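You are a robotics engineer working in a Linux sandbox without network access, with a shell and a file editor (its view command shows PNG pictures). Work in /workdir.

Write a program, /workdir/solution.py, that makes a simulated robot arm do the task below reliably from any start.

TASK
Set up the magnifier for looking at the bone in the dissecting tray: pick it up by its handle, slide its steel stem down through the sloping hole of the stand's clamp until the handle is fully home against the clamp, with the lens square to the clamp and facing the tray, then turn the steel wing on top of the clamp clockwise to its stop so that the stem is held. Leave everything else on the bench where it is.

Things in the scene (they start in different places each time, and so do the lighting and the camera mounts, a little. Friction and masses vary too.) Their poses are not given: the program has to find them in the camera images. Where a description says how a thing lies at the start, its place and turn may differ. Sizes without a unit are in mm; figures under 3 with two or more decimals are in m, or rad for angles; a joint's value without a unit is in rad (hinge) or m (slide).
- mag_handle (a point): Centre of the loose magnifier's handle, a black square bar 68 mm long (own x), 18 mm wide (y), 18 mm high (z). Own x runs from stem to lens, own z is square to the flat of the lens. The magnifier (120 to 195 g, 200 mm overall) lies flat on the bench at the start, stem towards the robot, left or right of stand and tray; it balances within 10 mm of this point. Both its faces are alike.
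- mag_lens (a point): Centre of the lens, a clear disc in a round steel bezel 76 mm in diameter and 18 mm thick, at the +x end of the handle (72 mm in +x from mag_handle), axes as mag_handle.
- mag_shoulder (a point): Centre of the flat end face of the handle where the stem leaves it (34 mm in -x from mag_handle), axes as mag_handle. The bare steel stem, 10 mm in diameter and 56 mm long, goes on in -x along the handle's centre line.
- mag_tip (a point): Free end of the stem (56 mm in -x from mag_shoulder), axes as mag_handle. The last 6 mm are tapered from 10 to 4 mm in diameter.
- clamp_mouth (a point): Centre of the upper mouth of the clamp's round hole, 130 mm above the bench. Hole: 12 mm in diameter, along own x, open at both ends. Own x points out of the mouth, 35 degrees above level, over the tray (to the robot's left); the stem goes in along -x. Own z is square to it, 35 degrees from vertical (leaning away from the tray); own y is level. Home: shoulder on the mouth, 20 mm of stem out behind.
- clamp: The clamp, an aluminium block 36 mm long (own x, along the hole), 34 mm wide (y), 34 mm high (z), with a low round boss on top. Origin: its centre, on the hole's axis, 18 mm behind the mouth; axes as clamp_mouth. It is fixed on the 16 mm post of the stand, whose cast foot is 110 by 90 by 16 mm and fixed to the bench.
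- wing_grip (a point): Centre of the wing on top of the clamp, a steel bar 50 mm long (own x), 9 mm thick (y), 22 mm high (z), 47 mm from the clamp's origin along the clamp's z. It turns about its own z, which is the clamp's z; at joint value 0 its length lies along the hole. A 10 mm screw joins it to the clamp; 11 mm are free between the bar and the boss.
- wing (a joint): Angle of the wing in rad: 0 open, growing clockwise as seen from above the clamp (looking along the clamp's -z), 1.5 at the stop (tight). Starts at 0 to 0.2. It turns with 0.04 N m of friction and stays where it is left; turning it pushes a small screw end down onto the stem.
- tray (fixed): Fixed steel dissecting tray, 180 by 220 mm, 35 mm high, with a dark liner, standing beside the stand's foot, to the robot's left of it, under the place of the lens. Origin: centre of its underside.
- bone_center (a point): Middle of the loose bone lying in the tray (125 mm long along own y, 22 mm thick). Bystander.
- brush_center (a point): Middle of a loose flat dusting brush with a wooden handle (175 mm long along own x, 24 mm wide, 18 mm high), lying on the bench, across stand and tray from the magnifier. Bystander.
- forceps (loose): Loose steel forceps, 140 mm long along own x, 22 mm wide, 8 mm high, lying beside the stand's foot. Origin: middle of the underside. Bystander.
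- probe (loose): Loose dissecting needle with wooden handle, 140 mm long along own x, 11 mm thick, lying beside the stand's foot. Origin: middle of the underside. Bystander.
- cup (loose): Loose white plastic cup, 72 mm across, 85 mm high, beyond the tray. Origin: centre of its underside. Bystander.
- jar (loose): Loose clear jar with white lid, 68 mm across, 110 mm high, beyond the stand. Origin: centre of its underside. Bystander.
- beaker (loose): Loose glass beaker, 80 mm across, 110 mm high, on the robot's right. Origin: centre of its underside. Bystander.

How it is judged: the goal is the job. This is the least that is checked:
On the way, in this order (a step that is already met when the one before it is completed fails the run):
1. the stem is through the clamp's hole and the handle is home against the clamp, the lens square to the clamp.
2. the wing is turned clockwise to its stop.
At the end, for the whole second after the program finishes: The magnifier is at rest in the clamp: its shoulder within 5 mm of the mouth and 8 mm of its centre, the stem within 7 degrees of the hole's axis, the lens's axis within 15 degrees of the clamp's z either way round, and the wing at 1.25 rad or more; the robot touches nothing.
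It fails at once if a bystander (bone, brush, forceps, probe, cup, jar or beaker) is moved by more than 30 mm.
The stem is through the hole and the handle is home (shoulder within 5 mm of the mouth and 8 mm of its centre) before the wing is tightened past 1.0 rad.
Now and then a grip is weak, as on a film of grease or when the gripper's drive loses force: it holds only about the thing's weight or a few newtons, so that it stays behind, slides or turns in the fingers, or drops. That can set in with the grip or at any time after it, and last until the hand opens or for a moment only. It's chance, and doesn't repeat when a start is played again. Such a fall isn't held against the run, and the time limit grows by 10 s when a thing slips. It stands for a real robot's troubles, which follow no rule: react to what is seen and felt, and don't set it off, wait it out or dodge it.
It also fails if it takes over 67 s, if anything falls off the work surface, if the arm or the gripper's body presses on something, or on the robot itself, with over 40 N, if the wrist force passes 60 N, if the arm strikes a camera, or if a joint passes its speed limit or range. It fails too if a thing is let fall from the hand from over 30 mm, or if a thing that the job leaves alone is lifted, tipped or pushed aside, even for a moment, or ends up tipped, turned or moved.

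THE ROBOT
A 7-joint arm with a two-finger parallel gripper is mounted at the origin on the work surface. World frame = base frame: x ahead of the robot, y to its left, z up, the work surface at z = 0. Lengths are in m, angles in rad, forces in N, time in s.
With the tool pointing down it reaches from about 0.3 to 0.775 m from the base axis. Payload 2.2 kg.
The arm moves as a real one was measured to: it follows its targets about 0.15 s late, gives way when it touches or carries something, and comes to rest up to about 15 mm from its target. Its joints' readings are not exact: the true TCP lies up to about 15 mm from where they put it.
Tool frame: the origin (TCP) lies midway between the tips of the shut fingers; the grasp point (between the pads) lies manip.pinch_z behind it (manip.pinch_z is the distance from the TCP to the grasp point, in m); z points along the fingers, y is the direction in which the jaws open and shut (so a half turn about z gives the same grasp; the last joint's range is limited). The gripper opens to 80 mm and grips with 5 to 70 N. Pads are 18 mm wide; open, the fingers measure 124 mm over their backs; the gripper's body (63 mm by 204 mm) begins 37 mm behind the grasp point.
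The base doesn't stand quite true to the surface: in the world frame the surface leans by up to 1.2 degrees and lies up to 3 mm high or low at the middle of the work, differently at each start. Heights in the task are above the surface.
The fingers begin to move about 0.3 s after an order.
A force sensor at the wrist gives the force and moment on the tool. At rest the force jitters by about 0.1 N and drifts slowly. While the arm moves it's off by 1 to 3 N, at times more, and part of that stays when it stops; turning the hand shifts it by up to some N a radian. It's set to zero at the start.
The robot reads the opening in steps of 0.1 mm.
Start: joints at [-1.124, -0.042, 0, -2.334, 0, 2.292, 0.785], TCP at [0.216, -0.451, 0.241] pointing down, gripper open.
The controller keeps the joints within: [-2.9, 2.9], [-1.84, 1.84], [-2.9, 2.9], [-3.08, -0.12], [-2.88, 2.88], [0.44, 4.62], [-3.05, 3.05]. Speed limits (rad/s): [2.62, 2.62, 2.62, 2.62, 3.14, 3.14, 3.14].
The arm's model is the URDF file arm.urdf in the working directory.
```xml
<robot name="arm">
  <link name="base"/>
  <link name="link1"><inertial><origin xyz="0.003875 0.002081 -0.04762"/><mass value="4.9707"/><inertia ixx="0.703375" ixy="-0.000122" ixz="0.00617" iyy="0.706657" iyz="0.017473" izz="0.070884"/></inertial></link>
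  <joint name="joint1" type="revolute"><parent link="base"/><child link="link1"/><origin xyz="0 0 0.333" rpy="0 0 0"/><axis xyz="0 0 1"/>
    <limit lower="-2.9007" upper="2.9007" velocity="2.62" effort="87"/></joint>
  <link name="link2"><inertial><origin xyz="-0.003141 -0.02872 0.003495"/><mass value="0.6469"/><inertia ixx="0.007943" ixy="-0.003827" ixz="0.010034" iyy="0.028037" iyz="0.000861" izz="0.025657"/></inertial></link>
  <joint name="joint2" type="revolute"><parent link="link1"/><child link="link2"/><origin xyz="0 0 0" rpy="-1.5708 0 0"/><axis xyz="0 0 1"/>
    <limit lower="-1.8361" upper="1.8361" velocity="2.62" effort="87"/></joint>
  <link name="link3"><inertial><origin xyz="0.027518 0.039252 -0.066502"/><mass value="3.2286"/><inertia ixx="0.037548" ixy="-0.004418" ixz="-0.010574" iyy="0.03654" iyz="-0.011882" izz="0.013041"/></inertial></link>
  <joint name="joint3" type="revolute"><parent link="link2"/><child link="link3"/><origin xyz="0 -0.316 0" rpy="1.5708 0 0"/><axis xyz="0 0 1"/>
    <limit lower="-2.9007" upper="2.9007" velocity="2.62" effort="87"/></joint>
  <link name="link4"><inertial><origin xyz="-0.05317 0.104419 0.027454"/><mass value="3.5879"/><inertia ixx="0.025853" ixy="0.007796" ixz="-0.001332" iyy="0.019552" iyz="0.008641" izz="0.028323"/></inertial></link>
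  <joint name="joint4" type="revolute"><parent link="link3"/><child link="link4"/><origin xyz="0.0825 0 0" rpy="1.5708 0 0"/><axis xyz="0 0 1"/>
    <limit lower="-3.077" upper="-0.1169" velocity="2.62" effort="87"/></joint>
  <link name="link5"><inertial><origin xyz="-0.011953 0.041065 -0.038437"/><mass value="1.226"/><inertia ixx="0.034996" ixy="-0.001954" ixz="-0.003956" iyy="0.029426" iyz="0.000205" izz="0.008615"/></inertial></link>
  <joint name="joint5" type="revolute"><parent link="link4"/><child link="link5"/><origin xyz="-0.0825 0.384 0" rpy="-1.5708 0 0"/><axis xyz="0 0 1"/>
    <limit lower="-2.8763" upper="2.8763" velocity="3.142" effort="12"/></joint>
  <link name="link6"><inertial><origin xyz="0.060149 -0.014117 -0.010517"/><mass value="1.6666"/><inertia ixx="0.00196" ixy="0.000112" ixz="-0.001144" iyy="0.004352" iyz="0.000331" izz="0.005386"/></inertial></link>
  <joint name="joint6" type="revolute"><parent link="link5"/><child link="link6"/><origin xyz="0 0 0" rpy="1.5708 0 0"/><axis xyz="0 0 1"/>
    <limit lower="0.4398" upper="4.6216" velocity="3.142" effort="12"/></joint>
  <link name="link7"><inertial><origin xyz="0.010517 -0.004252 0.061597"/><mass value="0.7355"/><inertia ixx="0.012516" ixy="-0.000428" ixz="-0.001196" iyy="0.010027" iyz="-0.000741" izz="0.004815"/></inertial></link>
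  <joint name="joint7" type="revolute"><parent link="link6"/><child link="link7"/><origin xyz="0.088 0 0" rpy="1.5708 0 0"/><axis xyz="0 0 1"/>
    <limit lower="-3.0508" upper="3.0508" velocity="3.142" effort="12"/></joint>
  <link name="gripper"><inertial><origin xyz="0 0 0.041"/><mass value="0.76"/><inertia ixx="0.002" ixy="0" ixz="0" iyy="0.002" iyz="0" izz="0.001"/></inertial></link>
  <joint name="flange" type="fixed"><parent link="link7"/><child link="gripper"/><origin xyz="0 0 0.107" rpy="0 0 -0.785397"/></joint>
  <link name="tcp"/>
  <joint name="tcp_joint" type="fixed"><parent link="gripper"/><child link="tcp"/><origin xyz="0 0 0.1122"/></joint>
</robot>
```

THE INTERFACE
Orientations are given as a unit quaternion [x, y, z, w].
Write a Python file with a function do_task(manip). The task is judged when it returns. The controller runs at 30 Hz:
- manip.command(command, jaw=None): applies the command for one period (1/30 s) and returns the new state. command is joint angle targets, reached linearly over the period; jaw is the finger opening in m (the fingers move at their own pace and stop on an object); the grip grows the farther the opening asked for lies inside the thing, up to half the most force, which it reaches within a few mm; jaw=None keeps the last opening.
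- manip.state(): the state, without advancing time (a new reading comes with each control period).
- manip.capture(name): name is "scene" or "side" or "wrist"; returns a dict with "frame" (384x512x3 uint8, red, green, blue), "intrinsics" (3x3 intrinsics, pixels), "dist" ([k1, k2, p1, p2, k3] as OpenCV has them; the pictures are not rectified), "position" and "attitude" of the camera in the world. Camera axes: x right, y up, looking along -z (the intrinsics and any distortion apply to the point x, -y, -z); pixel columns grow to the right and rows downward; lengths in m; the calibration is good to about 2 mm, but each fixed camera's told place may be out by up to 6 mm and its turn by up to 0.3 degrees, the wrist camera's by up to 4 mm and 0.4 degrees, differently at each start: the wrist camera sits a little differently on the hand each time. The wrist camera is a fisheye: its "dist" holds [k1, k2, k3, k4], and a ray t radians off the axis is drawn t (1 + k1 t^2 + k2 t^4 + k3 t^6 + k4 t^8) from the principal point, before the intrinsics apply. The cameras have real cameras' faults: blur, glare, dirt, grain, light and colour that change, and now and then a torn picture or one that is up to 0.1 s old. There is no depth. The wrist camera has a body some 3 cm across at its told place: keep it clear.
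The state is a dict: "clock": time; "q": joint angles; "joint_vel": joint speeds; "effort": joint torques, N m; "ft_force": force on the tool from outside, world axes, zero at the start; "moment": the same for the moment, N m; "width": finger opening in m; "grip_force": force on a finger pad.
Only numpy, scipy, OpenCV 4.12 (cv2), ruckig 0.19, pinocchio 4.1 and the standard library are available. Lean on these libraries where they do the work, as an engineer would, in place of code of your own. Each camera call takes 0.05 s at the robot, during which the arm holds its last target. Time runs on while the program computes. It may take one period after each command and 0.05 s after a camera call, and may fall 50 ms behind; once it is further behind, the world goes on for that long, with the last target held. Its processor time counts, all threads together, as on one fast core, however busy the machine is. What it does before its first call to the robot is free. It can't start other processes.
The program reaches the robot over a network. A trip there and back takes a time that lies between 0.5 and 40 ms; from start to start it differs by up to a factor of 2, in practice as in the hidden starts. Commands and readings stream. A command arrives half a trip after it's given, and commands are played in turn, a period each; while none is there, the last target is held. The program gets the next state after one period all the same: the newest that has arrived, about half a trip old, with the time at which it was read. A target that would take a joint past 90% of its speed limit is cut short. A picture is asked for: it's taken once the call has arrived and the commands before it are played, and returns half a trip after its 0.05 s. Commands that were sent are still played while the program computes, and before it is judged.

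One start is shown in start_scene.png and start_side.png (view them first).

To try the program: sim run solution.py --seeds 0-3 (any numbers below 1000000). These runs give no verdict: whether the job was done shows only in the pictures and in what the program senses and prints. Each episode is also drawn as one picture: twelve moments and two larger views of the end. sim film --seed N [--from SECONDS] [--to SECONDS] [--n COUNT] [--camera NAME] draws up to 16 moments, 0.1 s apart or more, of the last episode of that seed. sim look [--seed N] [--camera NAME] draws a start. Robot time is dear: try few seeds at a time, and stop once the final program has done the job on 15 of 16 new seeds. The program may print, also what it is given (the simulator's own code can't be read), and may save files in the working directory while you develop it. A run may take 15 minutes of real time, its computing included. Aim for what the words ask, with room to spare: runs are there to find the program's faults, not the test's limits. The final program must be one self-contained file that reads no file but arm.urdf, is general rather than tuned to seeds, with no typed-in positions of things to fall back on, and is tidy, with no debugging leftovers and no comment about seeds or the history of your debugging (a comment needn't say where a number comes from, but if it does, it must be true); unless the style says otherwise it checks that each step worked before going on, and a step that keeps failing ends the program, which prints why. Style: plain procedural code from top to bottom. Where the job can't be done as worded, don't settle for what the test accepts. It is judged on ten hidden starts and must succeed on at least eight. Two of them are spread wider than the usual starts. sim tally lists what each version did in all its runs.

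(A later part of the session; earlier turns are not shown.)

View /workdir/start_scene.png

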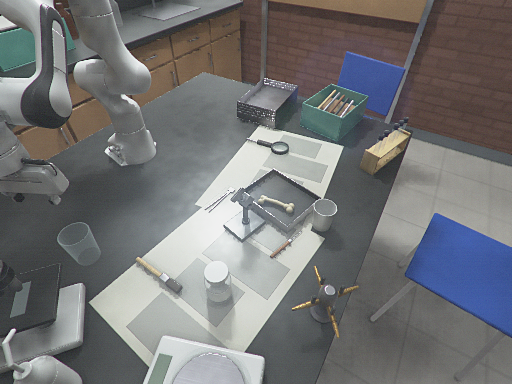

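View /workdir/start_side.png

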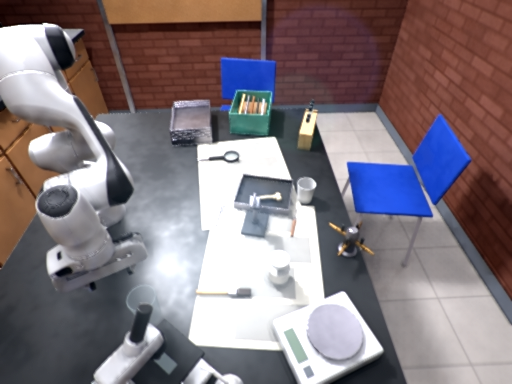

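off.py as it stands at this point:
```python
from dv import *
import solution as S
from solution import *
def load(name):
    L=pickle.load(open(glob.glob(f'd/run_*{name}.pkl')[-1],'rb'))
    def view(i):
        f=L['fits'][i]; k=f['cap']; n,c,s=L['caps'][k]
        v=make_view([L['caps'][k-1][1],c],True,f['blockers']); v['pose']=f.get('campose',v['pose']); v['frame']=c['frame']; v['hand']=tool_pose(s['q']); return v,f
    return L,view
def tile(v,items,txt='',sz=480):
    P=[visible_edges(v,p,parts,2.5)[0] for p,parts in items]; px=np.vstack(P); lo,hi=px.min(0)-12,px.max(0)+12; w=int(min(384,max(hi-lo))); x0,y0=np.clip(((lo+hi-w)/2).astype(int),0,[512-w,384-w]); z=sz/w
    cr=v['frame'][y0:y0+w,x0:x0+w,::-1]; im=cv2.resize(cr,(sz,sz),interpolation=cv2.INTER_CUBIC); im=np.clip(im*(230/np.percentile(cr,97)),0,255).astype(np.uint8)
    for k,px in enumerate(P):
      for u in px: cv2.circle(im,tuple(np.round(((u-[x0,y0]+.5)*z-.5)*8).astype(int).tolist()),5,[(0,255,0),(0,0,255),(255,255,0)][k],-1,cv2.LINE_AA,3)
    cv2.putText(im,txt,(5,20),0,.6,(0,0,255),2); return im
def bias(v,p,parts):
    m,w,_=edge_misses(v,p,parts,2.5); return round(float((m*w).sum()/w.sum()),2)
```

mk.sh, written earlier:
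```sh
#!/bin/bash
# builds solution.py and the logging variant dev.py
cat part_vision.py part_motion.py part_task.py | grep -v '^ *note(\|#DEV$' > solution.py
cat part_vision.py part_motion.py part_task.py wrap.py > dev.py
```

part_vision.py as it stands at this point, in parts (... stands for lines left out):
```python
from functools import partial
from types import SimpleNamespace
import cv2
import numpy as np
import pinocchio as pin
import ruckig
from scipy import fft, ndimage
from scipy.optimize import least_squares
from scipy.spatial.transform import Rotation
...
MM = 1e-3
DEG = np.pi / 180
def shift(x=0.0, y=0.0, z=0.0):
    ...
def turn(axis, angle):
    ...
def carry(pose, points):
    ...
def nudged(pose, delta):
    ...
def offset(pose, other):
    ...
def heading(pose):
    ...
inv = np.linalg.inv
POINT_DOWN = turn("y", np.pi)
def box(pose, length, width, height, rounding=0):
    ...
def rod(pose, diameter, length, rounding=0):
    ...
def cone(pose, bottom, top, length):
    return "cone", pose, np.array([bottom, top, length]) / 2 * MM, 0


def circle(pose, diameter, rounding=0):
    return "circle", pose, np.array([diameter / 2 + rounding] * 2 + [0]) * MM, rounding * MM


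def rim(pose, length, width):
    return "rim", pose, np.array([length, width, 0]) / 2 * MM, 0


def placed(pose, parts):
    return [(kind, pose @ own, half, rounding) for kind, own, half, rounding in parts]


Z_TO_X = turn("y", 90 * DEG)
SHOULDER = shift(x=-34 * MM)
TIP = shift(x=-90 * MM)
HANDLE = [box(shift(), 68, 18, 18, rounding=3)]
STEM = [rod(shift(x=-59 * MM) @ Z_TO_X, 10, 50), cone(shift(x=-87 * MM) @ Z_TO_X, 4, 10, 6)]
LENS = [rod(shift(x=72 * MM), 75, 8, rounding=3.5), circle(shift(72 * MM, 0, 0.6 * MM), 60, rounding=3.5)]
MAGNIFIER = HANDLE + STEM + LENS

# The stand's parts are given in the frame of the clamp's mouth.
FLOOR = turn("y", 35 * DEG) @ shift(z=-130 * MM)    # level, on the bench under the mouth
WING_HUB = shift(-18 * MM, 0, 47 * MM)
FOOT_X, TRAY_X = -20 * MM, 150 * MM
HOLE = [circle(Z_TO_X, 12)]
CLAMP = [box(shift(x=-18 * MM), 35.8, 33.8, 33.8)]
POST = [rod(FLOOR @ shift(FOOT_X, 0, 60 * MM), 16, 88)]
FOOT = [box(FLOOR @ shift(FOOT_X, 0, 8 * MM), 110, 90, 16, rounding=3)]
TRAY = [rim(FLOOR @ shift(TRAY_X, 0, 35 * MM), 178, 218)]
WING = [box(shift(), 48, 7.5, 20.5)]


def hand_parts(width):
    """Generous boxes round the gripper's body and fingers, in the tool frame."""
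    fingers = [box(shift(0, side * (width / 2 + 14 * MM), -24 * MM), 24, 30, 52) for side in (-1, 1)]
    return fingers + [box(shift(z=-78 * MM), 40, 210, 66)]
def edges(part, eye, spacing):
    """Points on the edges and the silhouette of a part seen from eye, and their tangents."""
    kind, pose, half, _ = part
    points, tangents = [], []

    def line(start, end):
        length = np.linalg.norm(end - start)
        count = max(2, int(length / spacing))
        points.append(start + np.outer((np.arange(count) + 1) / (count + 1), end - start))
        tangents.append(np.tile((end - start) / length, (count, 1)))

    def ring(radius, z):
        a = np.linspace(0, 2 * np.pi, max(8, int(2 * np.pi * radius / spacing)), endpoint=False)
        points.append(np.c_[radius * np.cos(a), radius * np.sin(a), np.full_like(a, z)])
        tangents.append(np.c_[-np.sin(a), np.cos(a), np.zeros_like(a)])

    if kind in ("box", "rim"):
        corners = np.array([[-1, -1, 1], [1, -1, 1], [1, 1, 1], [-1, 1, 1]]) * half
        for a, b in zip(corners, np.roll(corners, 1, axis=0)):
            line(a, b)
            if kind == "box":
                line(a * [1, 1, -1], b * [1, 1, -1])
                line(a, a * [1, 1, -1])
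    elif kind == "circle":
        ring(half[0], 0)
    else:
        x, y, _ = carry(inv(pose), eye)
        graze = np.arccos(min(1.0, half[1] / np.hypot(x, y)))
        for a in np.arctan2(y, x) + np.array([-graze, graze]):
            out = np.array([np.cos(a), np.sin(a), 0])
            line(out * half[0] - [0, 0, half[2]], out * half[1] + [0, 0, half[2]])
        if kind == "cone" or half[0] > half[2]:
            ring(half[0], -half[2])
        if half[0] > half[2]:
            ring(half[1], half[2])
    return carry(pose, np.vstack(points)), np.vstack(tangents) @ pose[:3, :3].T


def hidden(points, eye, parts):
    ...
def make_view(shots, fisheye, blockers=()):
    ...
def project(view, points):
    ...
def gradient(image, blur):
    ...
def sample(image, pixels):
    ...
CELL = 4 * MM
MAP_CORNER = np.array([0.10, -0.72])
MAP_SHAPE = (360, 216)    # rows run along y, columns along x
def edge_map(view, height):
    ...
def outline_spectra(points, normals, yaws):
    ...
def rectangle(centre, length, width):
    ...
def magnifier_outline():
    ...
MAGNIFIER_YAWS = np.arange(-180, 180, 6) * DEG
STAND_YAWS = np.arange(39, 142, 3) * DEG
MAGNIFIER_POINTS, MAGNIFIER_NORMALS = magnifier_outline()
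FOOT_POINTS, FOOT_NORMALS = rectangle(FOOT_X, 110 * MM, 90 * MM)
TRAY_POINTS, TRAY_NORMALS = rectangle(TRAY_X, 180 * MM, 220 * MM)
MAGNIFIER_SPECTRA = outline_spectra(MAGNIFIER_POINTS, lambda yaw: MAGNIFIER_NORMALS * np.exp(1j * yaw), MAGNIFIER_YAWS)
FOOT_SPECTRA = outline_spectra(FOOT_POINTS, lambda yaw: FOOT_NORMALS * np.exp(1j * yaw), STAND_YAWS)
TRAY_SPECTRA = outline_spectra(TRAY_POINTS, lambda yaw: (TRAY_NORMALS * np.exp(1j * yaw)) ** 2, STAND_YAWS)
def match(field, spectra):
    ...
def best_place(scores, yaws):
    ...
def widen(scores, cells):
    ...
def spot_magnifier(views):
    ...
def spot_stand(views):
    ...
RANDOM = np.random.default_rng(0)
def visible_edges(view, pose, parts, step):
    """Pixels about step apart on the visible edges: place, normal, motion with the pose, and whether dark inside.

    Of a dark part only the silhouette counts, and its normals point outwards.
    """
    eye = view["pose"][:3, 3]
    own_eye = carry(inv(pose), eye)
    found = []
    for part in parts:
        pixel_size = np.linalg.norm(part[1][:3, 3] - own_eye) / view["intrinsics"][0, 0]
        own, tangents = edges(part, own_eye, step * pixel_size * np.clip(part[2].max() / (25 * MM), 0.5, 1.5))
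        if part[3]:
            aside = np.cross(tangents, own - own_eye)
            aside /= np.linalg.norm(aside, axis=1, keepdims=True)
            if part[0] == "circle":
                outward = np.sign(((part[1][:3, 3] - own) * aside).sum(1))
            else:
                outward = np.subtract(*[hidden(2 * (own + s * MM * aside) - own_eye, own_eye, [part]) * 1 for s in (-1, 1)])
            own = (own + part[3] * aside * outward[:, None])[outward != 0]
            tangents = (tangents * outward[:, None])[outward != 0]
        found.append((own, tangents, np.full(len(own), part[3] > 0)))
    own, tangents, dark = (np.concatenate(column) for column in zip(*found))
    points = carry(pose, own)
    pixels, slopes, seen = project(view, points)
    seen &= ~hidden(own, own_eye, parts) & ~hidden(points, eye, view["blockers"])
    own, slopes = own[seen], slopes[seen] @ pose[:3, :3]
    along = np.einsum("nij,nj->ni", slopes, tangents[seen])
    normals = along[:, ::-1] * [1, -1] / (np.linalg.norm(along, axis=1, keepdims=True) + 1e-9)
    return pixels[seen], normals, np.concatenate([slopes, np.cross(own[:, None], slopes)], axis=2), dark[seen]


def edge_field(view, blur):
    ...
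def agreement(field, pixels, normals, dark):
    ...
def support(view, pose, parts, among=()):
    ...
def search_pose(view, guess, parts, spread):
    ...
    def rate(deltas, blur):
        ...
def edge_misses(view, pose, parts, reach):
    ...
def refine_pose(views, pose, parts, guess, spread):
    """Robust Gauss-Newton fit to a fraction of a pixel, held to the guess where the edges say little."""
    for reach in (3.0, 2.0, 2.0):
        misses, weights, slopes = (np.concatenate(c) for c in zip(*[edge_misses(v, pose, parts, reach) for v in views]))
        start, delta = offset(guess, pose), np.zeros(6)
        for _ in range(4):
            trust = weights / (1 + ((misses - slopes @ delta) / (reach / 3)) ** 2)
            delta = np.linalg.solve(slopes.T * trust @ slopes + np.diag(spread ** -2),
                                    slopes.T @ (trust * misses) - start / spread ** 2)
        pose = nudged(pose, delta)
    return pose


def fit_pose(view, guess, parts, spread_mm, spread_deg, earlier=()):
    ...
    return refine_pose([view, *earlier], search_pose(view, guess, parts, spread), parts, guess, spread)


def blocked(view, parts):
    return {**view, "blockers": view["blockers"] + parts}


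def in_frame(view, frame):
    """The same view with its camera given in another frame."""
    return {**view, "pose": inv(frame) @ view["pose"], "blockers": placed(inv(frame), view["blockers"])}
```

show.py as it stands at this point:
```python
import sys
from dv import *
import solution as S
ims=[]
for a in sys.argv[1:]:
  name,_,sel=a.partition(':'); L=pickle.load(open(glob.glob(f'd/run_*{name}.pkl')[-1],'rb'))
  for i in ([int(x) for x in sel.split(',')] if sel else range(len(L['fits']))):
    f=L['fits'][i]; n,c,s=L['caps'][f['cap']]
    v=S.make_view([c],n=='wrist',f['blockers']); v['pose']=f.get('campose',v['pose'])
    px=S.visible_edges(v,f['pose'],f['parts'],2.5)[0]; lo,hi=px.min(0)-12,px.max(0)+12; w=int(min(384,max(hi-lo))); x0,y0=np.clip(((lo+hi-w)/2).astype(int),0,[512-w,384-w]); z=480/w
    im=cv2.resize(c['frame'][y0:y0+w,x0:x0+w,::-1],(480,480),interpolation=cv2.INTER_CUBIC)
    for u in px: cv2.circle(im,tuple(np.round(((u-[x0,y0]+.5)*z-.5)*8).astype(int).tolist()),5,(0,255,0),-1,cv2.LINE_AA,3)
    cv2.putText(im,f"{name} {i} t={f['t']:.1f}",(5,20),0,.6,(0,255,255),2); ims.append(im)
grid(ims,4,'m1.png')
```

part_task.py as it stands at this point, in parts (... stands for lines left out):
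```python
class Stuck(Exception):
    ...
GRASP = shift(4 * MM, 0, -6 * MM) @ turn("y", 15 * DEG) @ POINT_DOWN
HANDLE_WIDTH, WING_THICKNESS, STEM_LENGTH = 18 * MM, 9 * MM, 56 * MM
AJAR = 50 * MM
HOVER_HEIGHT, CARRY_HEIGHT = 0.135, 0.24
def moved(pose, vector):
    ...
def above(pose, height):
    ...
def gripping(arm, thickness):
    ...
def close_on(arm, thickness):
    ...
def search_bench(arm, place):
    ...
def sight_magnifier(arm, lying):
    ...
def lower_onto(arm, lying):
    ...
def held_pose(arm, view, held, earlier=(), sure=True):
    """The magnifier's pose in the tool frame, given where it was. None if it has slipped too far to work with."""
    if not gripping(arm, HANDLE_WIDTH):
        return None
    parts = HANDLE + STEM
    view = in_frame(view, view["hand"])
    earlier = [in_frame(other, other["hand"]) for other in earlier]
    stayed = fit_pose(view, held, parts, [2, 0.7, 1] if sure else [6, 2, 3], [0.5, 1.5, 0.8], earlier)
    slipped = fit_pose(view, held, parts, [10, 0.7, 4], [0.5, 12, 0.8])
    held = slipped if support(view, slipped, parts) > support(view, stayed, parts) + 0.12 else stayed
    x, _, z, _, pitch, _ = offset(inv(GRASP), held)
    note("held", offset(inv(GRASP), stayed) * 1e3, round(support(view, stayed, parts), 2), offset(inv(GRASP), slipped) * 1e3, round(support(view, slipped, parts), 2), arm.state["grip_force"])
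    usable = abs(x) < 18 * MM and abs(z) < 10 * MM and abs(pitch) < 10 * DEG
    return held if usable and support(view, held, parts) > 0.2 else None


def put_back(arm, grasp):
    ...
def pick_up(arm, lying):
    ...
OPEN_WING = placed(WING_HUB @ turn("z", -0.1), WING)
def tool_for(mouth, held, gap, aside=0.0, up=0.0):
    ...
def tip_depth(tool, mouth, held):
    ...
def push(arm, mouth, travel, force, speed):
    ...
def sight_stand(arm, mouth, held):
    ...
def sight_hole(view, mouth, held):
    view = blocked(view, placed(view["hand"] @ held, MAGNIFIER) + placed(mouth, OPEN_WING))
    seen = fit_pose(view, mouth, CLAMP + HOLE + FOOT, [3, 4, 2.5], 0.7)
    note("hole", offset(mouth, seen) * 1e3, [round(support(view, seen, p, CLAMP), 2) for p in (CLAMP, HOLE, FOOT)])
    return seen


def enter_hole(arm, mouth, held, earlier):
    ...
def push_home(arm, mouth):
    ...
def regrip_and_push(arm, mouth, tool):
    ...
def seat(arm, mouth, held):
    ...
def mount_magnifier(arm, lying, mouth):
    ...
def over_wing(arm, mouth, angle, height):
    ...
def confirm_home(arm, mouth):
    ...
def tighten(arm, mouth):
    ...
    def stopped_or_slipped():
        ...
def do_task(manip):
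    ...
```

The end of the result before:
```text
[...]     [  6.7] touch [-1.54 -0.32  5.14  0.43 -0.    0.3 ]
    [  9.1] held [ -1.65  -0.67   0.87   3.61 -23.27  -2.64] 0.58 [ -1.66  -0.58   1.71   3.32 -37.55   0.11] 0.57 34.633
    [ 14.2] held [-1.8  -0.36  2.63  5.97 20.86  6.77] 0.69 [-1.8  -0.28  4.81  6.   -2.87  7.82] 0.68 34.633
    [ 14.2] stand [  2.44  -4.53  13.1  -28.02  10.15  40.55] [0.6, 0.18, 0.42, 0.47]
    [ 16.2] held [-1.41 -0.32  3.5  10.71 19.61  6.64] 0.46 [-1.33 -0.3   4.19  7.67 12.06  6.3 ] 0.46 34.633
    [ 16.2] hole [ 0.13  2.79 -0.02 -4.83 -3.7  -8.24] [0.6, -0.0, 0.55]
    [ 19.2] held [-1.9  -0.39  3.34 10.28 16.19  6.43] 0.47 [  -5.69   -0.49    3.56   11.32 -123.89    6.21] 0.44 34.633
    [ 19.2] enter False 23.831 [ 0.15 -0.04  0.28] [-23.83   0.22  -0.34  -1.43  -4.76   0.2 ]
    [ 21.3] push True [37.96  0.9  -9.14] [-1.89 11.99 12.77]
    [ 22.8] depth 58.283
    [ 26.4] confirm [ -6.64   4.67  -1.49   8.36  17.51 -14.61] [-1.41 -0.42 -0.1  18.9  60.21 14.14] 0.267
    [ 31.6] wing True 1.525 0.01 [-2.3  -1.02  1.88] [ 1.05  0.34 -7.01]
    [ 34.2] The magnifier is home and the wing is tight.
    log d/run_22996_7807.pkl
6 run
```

```bash
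cd /workdir; python3 - <<'EOF'
import pickle,glob
for n in ['3595','9783']:
    L=pickle.load(open(glob.glob(f'd/run_*{n}.pkl')[-1],'rb'))
    print([(i,round(f['t'],1),len(f['parts'])) for i,f in enumerate(L['fits'])])
    print([(round(s['clock'],1),round(s['width']*1e3,1),round(s['grip_force'])) for c,j,s,q in L['cmd'][190:500:5]])
EOF
python3 show.py 3595:0,1,3,4,9,12,13,15,18 9783:0,2,6,7,9,10,12,13,15,16,19
```

View /workdir/m1.png

```text
[(0, 4.1, 5), (1, 11.2, 5), (2, 16.3, 3), (3, 16.3, 3), (4, 19.6, 5), (5, 24.7, 3), (6, 24.7, 3), (7, 29.3, 3), (8, 29.3, 3), (9, 29.3, 4), (10, 31.4, 3), (11, 31.4, 3), (12, 31.4, 3), (13, 34.0, 3), (14, 34.0, 3), (15, 34.0, 3), (16, 37.2, 3), (17, 37.2, 3), (18, 37.2, 3), (19, 41.0, 3), (20, 41.0, 3), (21, 48.1, 3), (22, 48.1, 3)]
[(7.5, 31.8, 0), (7.7, 17.8, 35), (7.8, 17.8, 35), (8.0, 17.9, 9), (8.2, 17.9, 9), (8.3, 15.4, 2), (8.5, 0.6, 0), (8.7, 0.5, 0), (8.8, 0.5, 0), (9.2, 0.5, 0), (9.4, 0.5, 0), (9.5, 5.9, 0), (9.7, 22.0, 0), (9.9, 38.6, 0), (10.0, 49.5, 0), (10.2, 49.9, 0), (10.4, 50.0, 0), (10.5, 55.4, 0), (10.7, 71.5, 0), (10.9, 79.7, 0), (11.0, 80.0, 0), (11.2, 80.0, 0), (11.6, 80.0, 0), (11.8, 80.0, 0), (12.0, 68.4, 0), (12.1, 52.6, 0), (12.3, 50.0, 0), (12.5, 50.0, 0), (12.6, 50.0, 0), (12.8, 50.0, 0), (13.0, 50.0, 0), (13.1, 50.0, 0), (13.3, 50.0, 0), (13.5, 50.0, 0), (13.6, 50.0, 0), (13.8, 50.0, 0), (14.0, 50.0, 0), (14.1, 50.0, 3), (14.3, 50.0, 2), (14.5, 50.0, 0), (14.6, 50.0, 0), (14.8, 50.0, 0), (15.0, 44.6, 0), (15.1, 28.5, 0), (15.3, 17.8, 35), (15.5, 17.8, 35), (15.6, 17.8, 35), (15.8, 17.8, 35), (16.0, 17.8, 35), (16.1, 17.8, 35), (16.3, 17.8, 35), (16.8, 17.8, 35), (17.0, 17.8, 35), (17.1, 17.8, 35), (17.3, 17.8, 35), (17.5, 17.8, 35), (17.6, 17.8, 35), (17.8, 17.8, 35), (18.0, 26.2, 0), (18.1, 42.6, 0), (18.3, 49.7, 0), (18.5, 50.0, 0)]
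[(0, 3.7, 5), (1, 3.7, 5), (2, 8.3, 3), (3, 8.3, 3), (4, 12.6, 3), (5, 12.6, 3), (6, 12.6, 4), (7, 14.7, 3), (8, 14.7, 3), (9, 14.7, 3), (10, 17.4, 3), (11, 17.4, 3), (12, 17.4, 3), (13, 20.7, 3), (14, 20.7, 3), (15, 20.7, 3), (16, 24.0, 3), (17, 24.0, 3), (18, 24.0, 3), (19, 27.6, 3), (20, 27.6, 3), (21, 42.8, 3), (22, 42.8, 3)]
[(7.3, 17.9, 35), (7.5, 17.9, 35), (7.6, 17.9, 35), (7.8, 17.9, 35), (8.0, 17.9, 35), (8.1, 17.9, 35), (8.3, 17.9, 35), (8.7, 17.9, 35), (8.9, 17.9, 35), (9.1, 17.9, 35), (9.2, 17.9, 35), (9.4, 17.9, 35), (9.6, 17.9, 35), (9.7, 17.9, 35), (9.9, 17.9, 35), (10.1, 17.9, 35), (10.2, 17.9, 35), (10.4, 17.9, 35), (10.6, 17.9, 35), (10.7, 17.9, 35), (10.9, 17.9, 35), (11.1, 17.9, 35), (11.2, 17.9, 35), (11.4, 17.9, 35), (11.6, 17.9, 35), (11.7, 17.9, 35), (11.9, 17.9, 35), (12.1, 17.9, 35), (12.2, 17.9, 35), (12.4, 17.9, 35), (12.6, 17.9, 35), (13.2, 17.9, 35), (13.3, 17.9, 35), (13.5, 17.9, 35), (13.7, 17.9, 35), (13.8, 17.9, 35), (14.0, 17.9, 35), (14.2, 17.9, 35), (14.3, 17.9, 35), (14.5, 17.9, 35), (14.7, 17.9, 35), (15.2, 17.9, 35), (15.4, 17.9, 35), (15.6, 17.9, 35), (15.7, 17.9, 35), (15.9, 17.9, 35), (16.1, 17.9, 35), (16.2, 17.9, 35), (16.4, 17.9, 35), (16.6, 17.9, 35), (16.7, 17.9, 35), (16.9, 17.9, 35), (17.1, 17.9, 35), (17.2, 17.9, 35), (17.8, 17.9, 35), (17.9, 17.9, 35), (18.1, 17.9, 35), (18.3, 17.9, 35), (18.4, 17.9, 35), (18.6, 17.9, 35), (18.8, 17.9, 35), (18.9, 17.9, 35)]
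```

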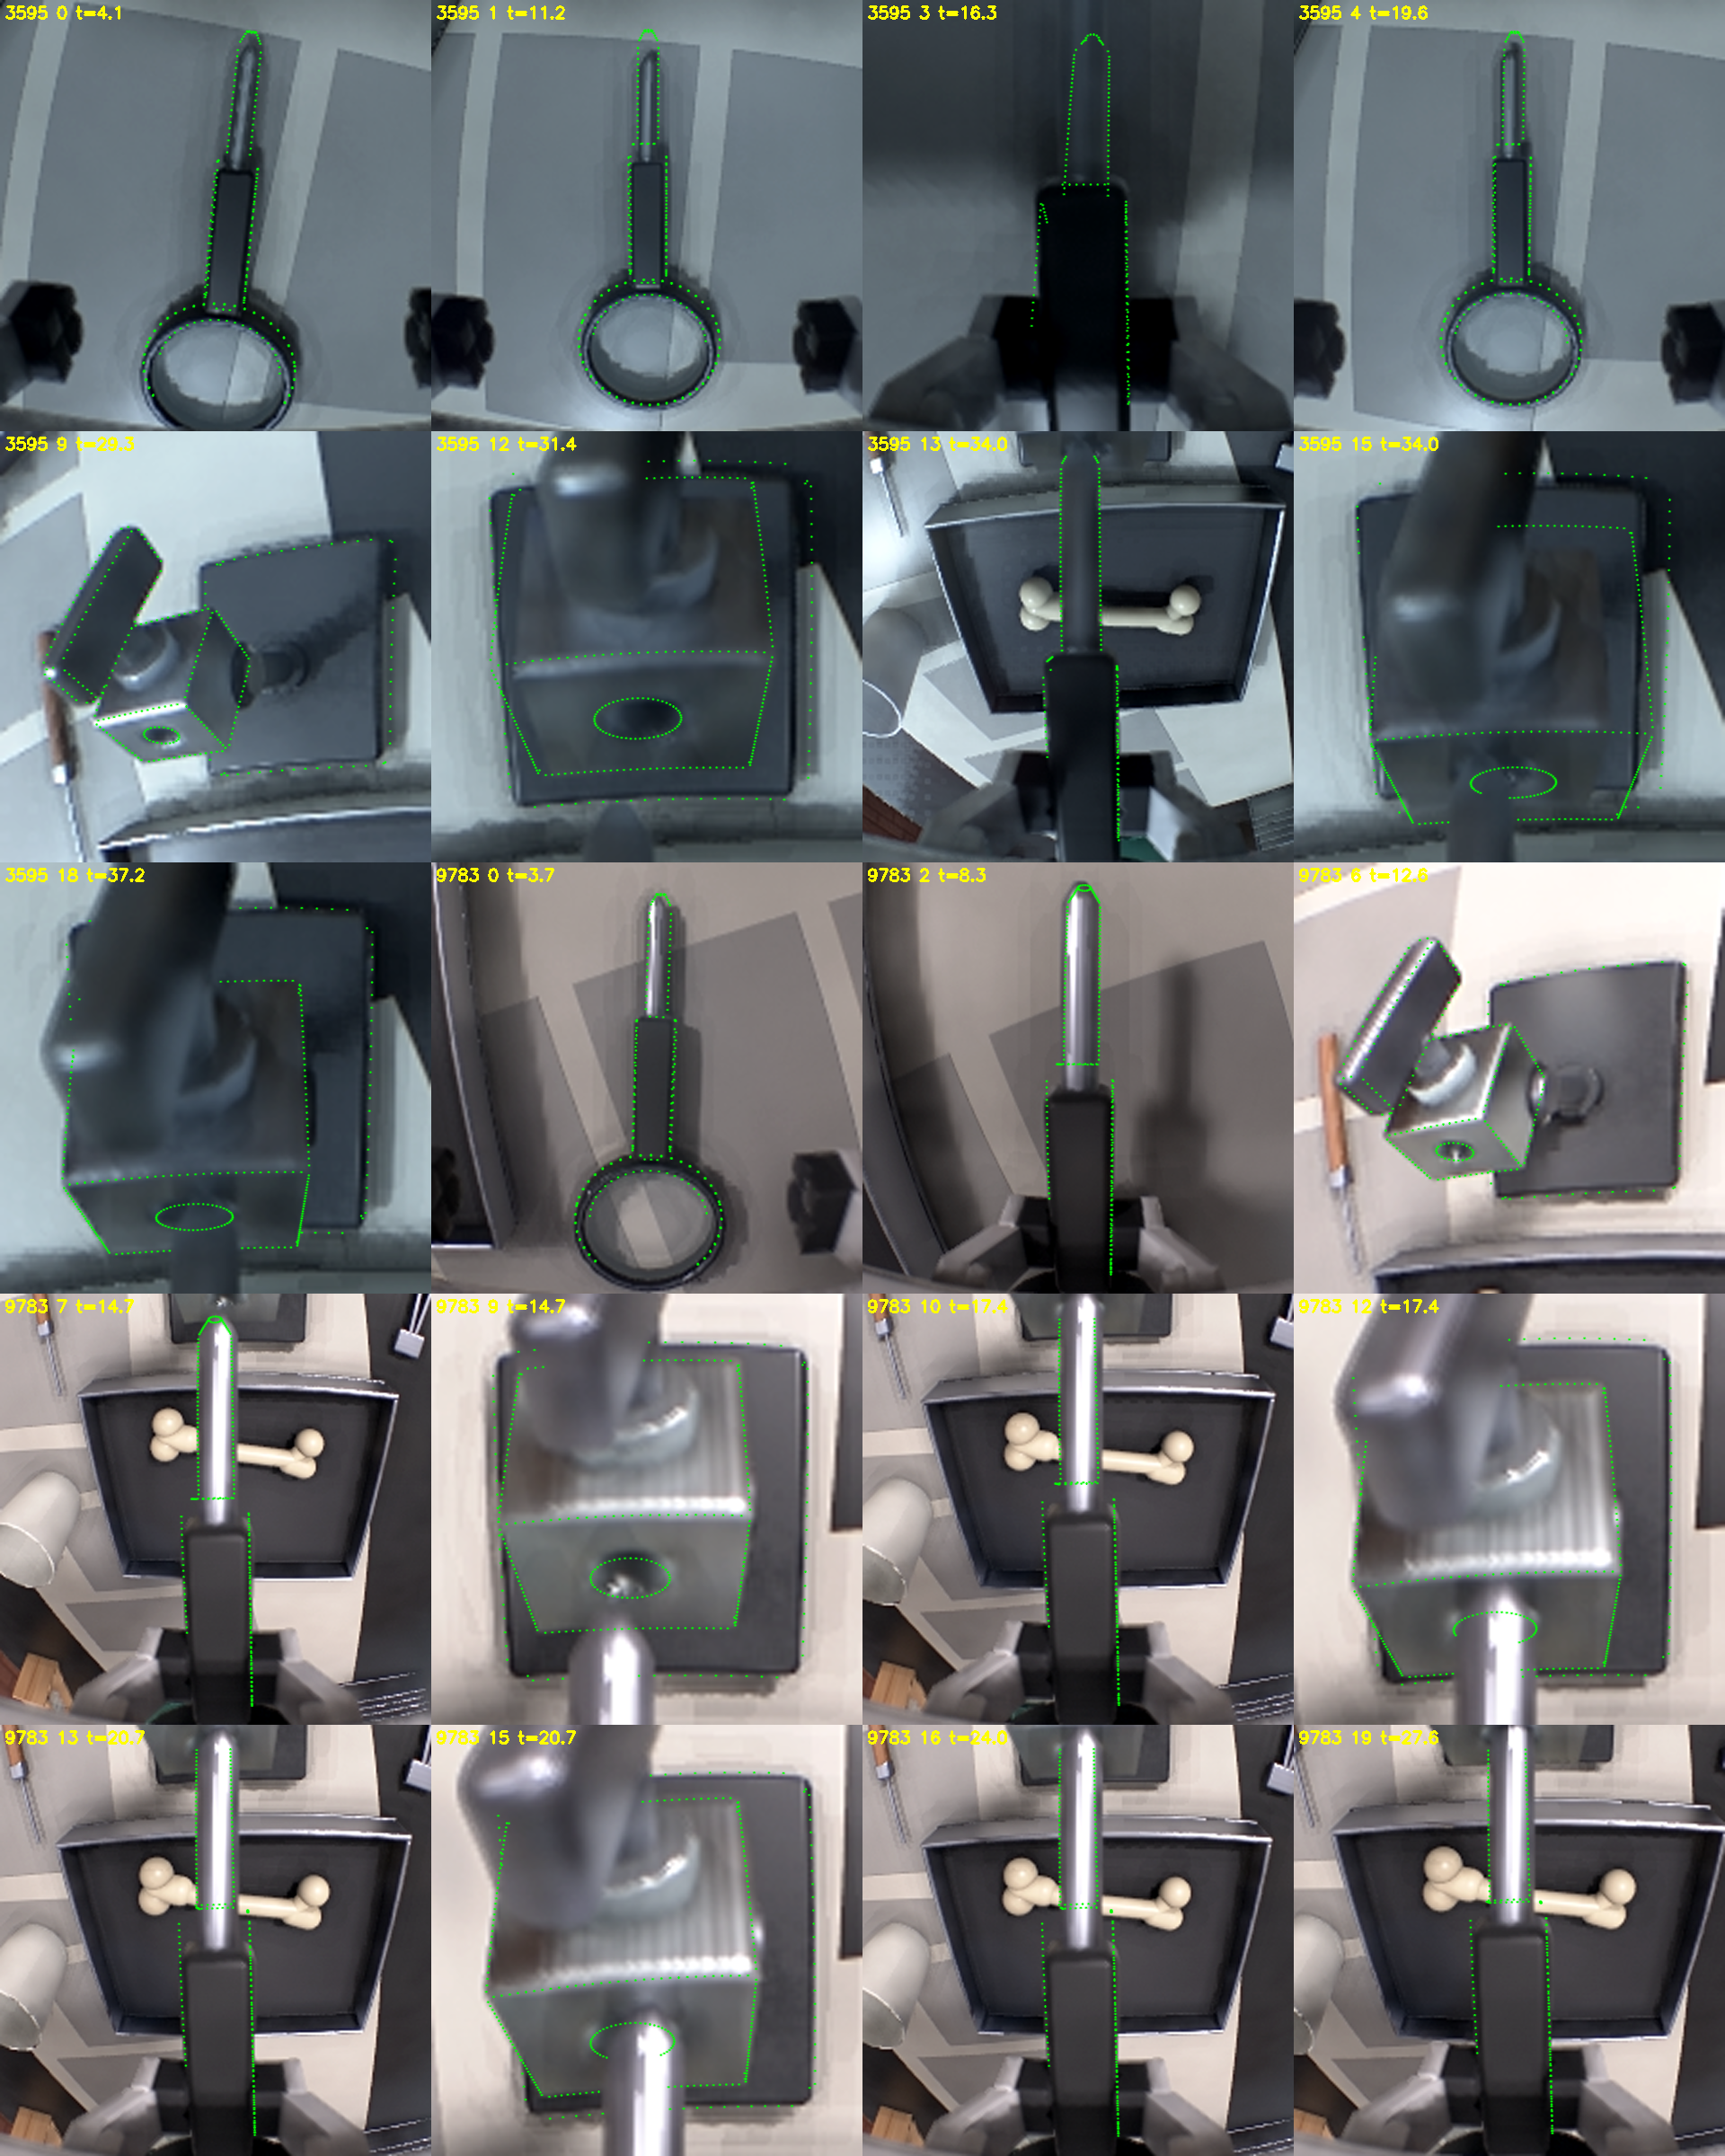

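```bash
cd /workdir; python3 - <<'EOF'
s=open('part_vision.py').read()
s=s.replace('''def rim(pose, length, width):
    return "rim", pose, np.array([length, width, 0]) / 2 * MM, 0
''','''def frame(pose, length, width):
    return "frame", pose, np.array([length, width, 0]) / 2 * MM, 0


def border(pose, length):
    """A line along own y, dark on its +x side."""
    return "border", pose, np.array([0, length, 0]) / 2 * MM, 0.01 * MM
''').replace('("box", "rim")','("box", "frame")').replace("TRAY = [rim(FLOOR @ shift(TRAY_X, 0, 35 * MM), 178, 218)]\n","").replace("POST = [rod(FLOOR @ shift(FOOT_X, 0, 60 * MM), 16, 88)]\n","FACE = [frame(Z_TO_X, 33.8, 33.8)]\n")
s=s.replace('''    elif kind == "circle":
        ring(half[0], 0)
''','''    elif kind == "circle":
        ring(half[0], 0)
    elif kind == "border":
        spacing /= 2
        line(-half, half)
''')
s=s.replace('''            else:
                outward = np.subtract''','''            elif part[0] == "border":
                outward = -np.sign(aside @ part[1][:3, 0])
            else:
                outward = np.subtract''')
s=s.replace("HANDLE = [box(shift(), 68, 18, 18, rounding=3)]","HANDLE = [box(shift(), 68, 18, 18, rounding=3), border(shift(-34 * MM, 0, 5 * MM), 14)]")
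s=s.replace("trust = weights / (1","trust = 0.2 * weights / (1")
s=s.replace("def in_frame(view, frame)","def in_frame(view, origin)").replace("inv(frame)","inv(origin)")
open('part_vision.py','w').write(s)
EOF
./mk.sh
cat > ev.py <<'EOF'
import sys
from off import *
from types import SimpleNamespace as NS
# name: indices of wrist looks (hover, lift, A, B, entered)
RUNS={'9947':(0,2,3,4,5),'7661':(0,2,3,4,5),'8006':(0,2,3,4,5),'6939':(0,2,3,4,5),'6544':(0,1,2,3,4),'5830':(0,1,2,3,4),'1210':(0,1,2,3,4),'7807':(0,1,2,3,4),'3595':(4,5,6,7,10),'9783':(0,1,2,3,7)}
exec(open('runs.py').read())
def one(name):
    idx=RUNS[name]; L=pickle.load(open(glob.glob(f'd/run_*{name}.pkl')[-1],'rb')); out=[]; ims=[]
    W=[x for x in L['caps'] if x[0]=='wrist']
    def view(i):
        c,s=W[2*i+1][1:]; H=tool_pose(s['q']); v=make_view([W[2*i][1],c],True,placed(H,hand_parts(s['width']))); v['hand']=H; v['frame']=c['frame']; v['t']=s['clock']; return v
    hv,lv,av,bv,ev=[view(i) for i in idx]
    FV=[make_view([x[1] for x in L['caps'] if x[0]==n][:2],False) for n in('scene','side')]
    lying=spot_magnifier(FV)[0]; mouth=spot_stand(FV)[0]
    ly=fit_pose(hv,lying,MAGNIFIER,[13,13,7],[1.2,1.2,4]); ims.append(tile(hv,[(ly,MAGNIFIER)],name,320))
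    cm=L['cmd']; closed=[tool_pose(s['q']) for c,j,s,q in cm if j==0 and hv['t']<s['clock']<lv['t']][15]
    h0=inv(closed)@ly; h0[:3,:3]=inv(GRASP)[:3,:3]
    arm=NS(state=dict(width=.018,grip_force=35))
    hs=[h0]
    for v,kw in ((lv,dict(sure=False)),(av,{}),(bv,dict(earlier=[av]))):
        h=held_pose(arm,v,hs[-1],**kw); hs.append(h if h is not None else hs[-1])
        if h is None: out.append('NONE')
        ims.append(tile(v,[(v['hand']@hs[-1],HANDLE+STEM)],'',320))
    held=hs[-1]; parts=CLAMP+HOLE+FOOT+OPEN_WING
    A=fit_pose(blocked(av,placed(av['hand']@held,MAGNIFIER)),mouth,parts,13,[1.5,1.5,3]); ims.append(tile(av,[(A,parts)],'',320))
    B=sight_hole(bv,A,held); ims.append(tile(bv,[(B,FACE+HOLE)],'',320))
    after=[s for c,j,s,q in cm if ev['t']<s['clock']<ev['t']+2.6]; home=min(offset(B,tool_pose(s['q'])@held@TIP)[0] for s in after)
    f=lambda h:offset(inv(GRASP),h)[[0,2,4]]*1e3
    sup=[round(support(v,v['hand']@h,HANDLE+STEM),2) for v,h in zip((lv,av,bv),hs[1:])]
    return f"{name} ly{support(hv,ly,MAGNIFIER):.2f} {[f(h).round(1).tolist() for h in hs]} {sup} B-A {offset(A,B)[:3]*1e3} miss A {offset(A,ev['hand']@held@TIP)[1:3]*1e3} B {offset(B,ev['hand']@held@TIP)[1:3]*1e3} home {home*1e3:.1f} {out}",ims
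if __name__=='__main__':
    from multiprocessing import Pool
    R=Pool(4).map(one,sys.argv[1:] or list(RUNS))
    for t,_ in R: print(t)
    grid(sum([i for _,i in R[:6]],[]),6,'m1.png')
    if len(R)>6: grid(sum([i for _,i in R[6:12]],[]),6,'m2.png')
EOF
touch runs.py
python3 - <<'EOF'
s=open('part_task.py').read()
s=s.replace('''fit_pose(view, mouth, CLAMP + HOLE + FOOT, [3, 4, 2.5], 0.7)''','''fit_pose(view, mouth, FACE + HOLE, [2.5, 3, 1.5], 0.2)''').replace("for p in (CLAMP, HOLE, FOOT)])","for p in (FACE, HOLE)])").replace("support(view, seen, p, CLAMP), 2","support(view, seen, p), 2")
s=s.replace("[6, 2, 3], [0.5, 1.5, 0.8], earlier)","[7, 2.5, 3], [0.5, 1.5 if sure else 2.5, 0.8], earlier)")
s=s.replace("[0.5, 12, 0.8]","[0.5, 9, 0.8]")
open('part_task.py','w').write(s)
EOF
./mk.sh; OMP_NUM_THREADS=1 python3 ev.py
```

View /workdir/m2.png

```text
9947 ly0.48 [[12.0, 2.1, -0.0], [12.8, 1.9, 2.7], [13.0, 1.5, -16.2], [13.1, 1.2, -28.6]] [0.51, 0.7, 0.51] B-A [ 3.25  2.01 -0.28] miss A [2.68 1.41] B [0.66 1.7 ] home -55.7 []
7661 ly0.54 [[-0.8, 0.7, -0.0], [1.2, 0.5, 10.5], [1.5, 0.6, 16.3], [1.5, 0.5, 17.2]] [0.59, 0.67, 0.51] B-A [-0.76  3.56  0.56] miss A [ 3.23 -0.55] B [-0.33 -1.1 ] home -56.5 []
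8006 ly0.40 [[0.0, -0.4, -0.0], [-2.1, 0.9, 26.1], [-2.1, 1.0, 27.5], [-2.0, 1.1, 29.1]] [0.54, 0.57, 0.5] B-A [ 0.78  3.06 -0.64] miss A [3.58 1.02] B [0.51 1.65] home -57.1 []
6939 ly0.50 [[-1.0, -2.4, -0.0], [-4.4, -3.7, -9.3], [-4.6, -3.6, -11.0], [-4.6, -3.5, -13.8]] [0.7, 0.53, 0.38] B-A [ 0.37  2.08 -1.07] miss A [-10.03  -4.5 ] B [-12.11  -3.44] home -4.4 []
6544 ly0.43 [[0.8, -3.6, -0.0], [1.0, -1.8, 8.1], [-0.2, -1.5, 17.0], [0.7, -0.9, 39.4]] [0.52, 0.37, 0.31] B-A [3.34 1.06 0.06] miss A [ 1.71 -0.48] B [ 0.65 -0.54] home -57.1 []
5830 ly0.44 [[3.9, -6.2, -0.0], [1.1, -5.4, 22.6], [1.1, -5.2, 26.6], [1.1, -5.0, 27.2]] [0.65, 0.57, 0.48] B-A [ 2.27  2.42 -0.62] miss A [ 2.51 -1.05] B [ 0.08 -0.44] home -57.9 []
1210 ly0.49 [[3.1, 0.1, -0.0], [0.4, -2.3, -28.0], [0.1, -2.3, -31.3], [0.2, -2.1, -33.7]] [0.46, 0.53, 0.4] B-A [ 2.65  1.16 -0.74] miss A [ 1.14 -0.67] B [-0.02  0.07] home -57.8 []
7807 ly0.33 [[0.0, -1.1, -0.0], [-1.7, -1.3, -9.5], [-2.1, -0.3, 31.4], [-2.1, 0.3, 42.6]] [0.59, 0.64, 0.5] B-A [0.62 3.49 0.75] miss A [3.82 0.24] B [ 0.33 -0.51] home -58.0 []
3595 ly0.32 [[7.7, 1.4, -0.0], [2.5, 0.5, 6.7], [2.1, 0.5, 10.9], [2.2, 0.5, 15.3]] [0.47, 0.54, 0.45] B-A [ 0.18  2.31 -0.46] miss A [3.07 3.96] B [0.77 4.41] home -57.2 []
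9783 ly0.36 [[2.2, -0.9, -0.0], [-1.8, 0.7, 16.2], [-1.7, 0.7, 16.1], [-1.9, 1.2, 31.4]] [0.55, 0.46, 0.38] B-A [2.35 0.75 0.44] miss A [ 1.67 -9.32] B [ 0.92 -9.76] home -25.0 []
```

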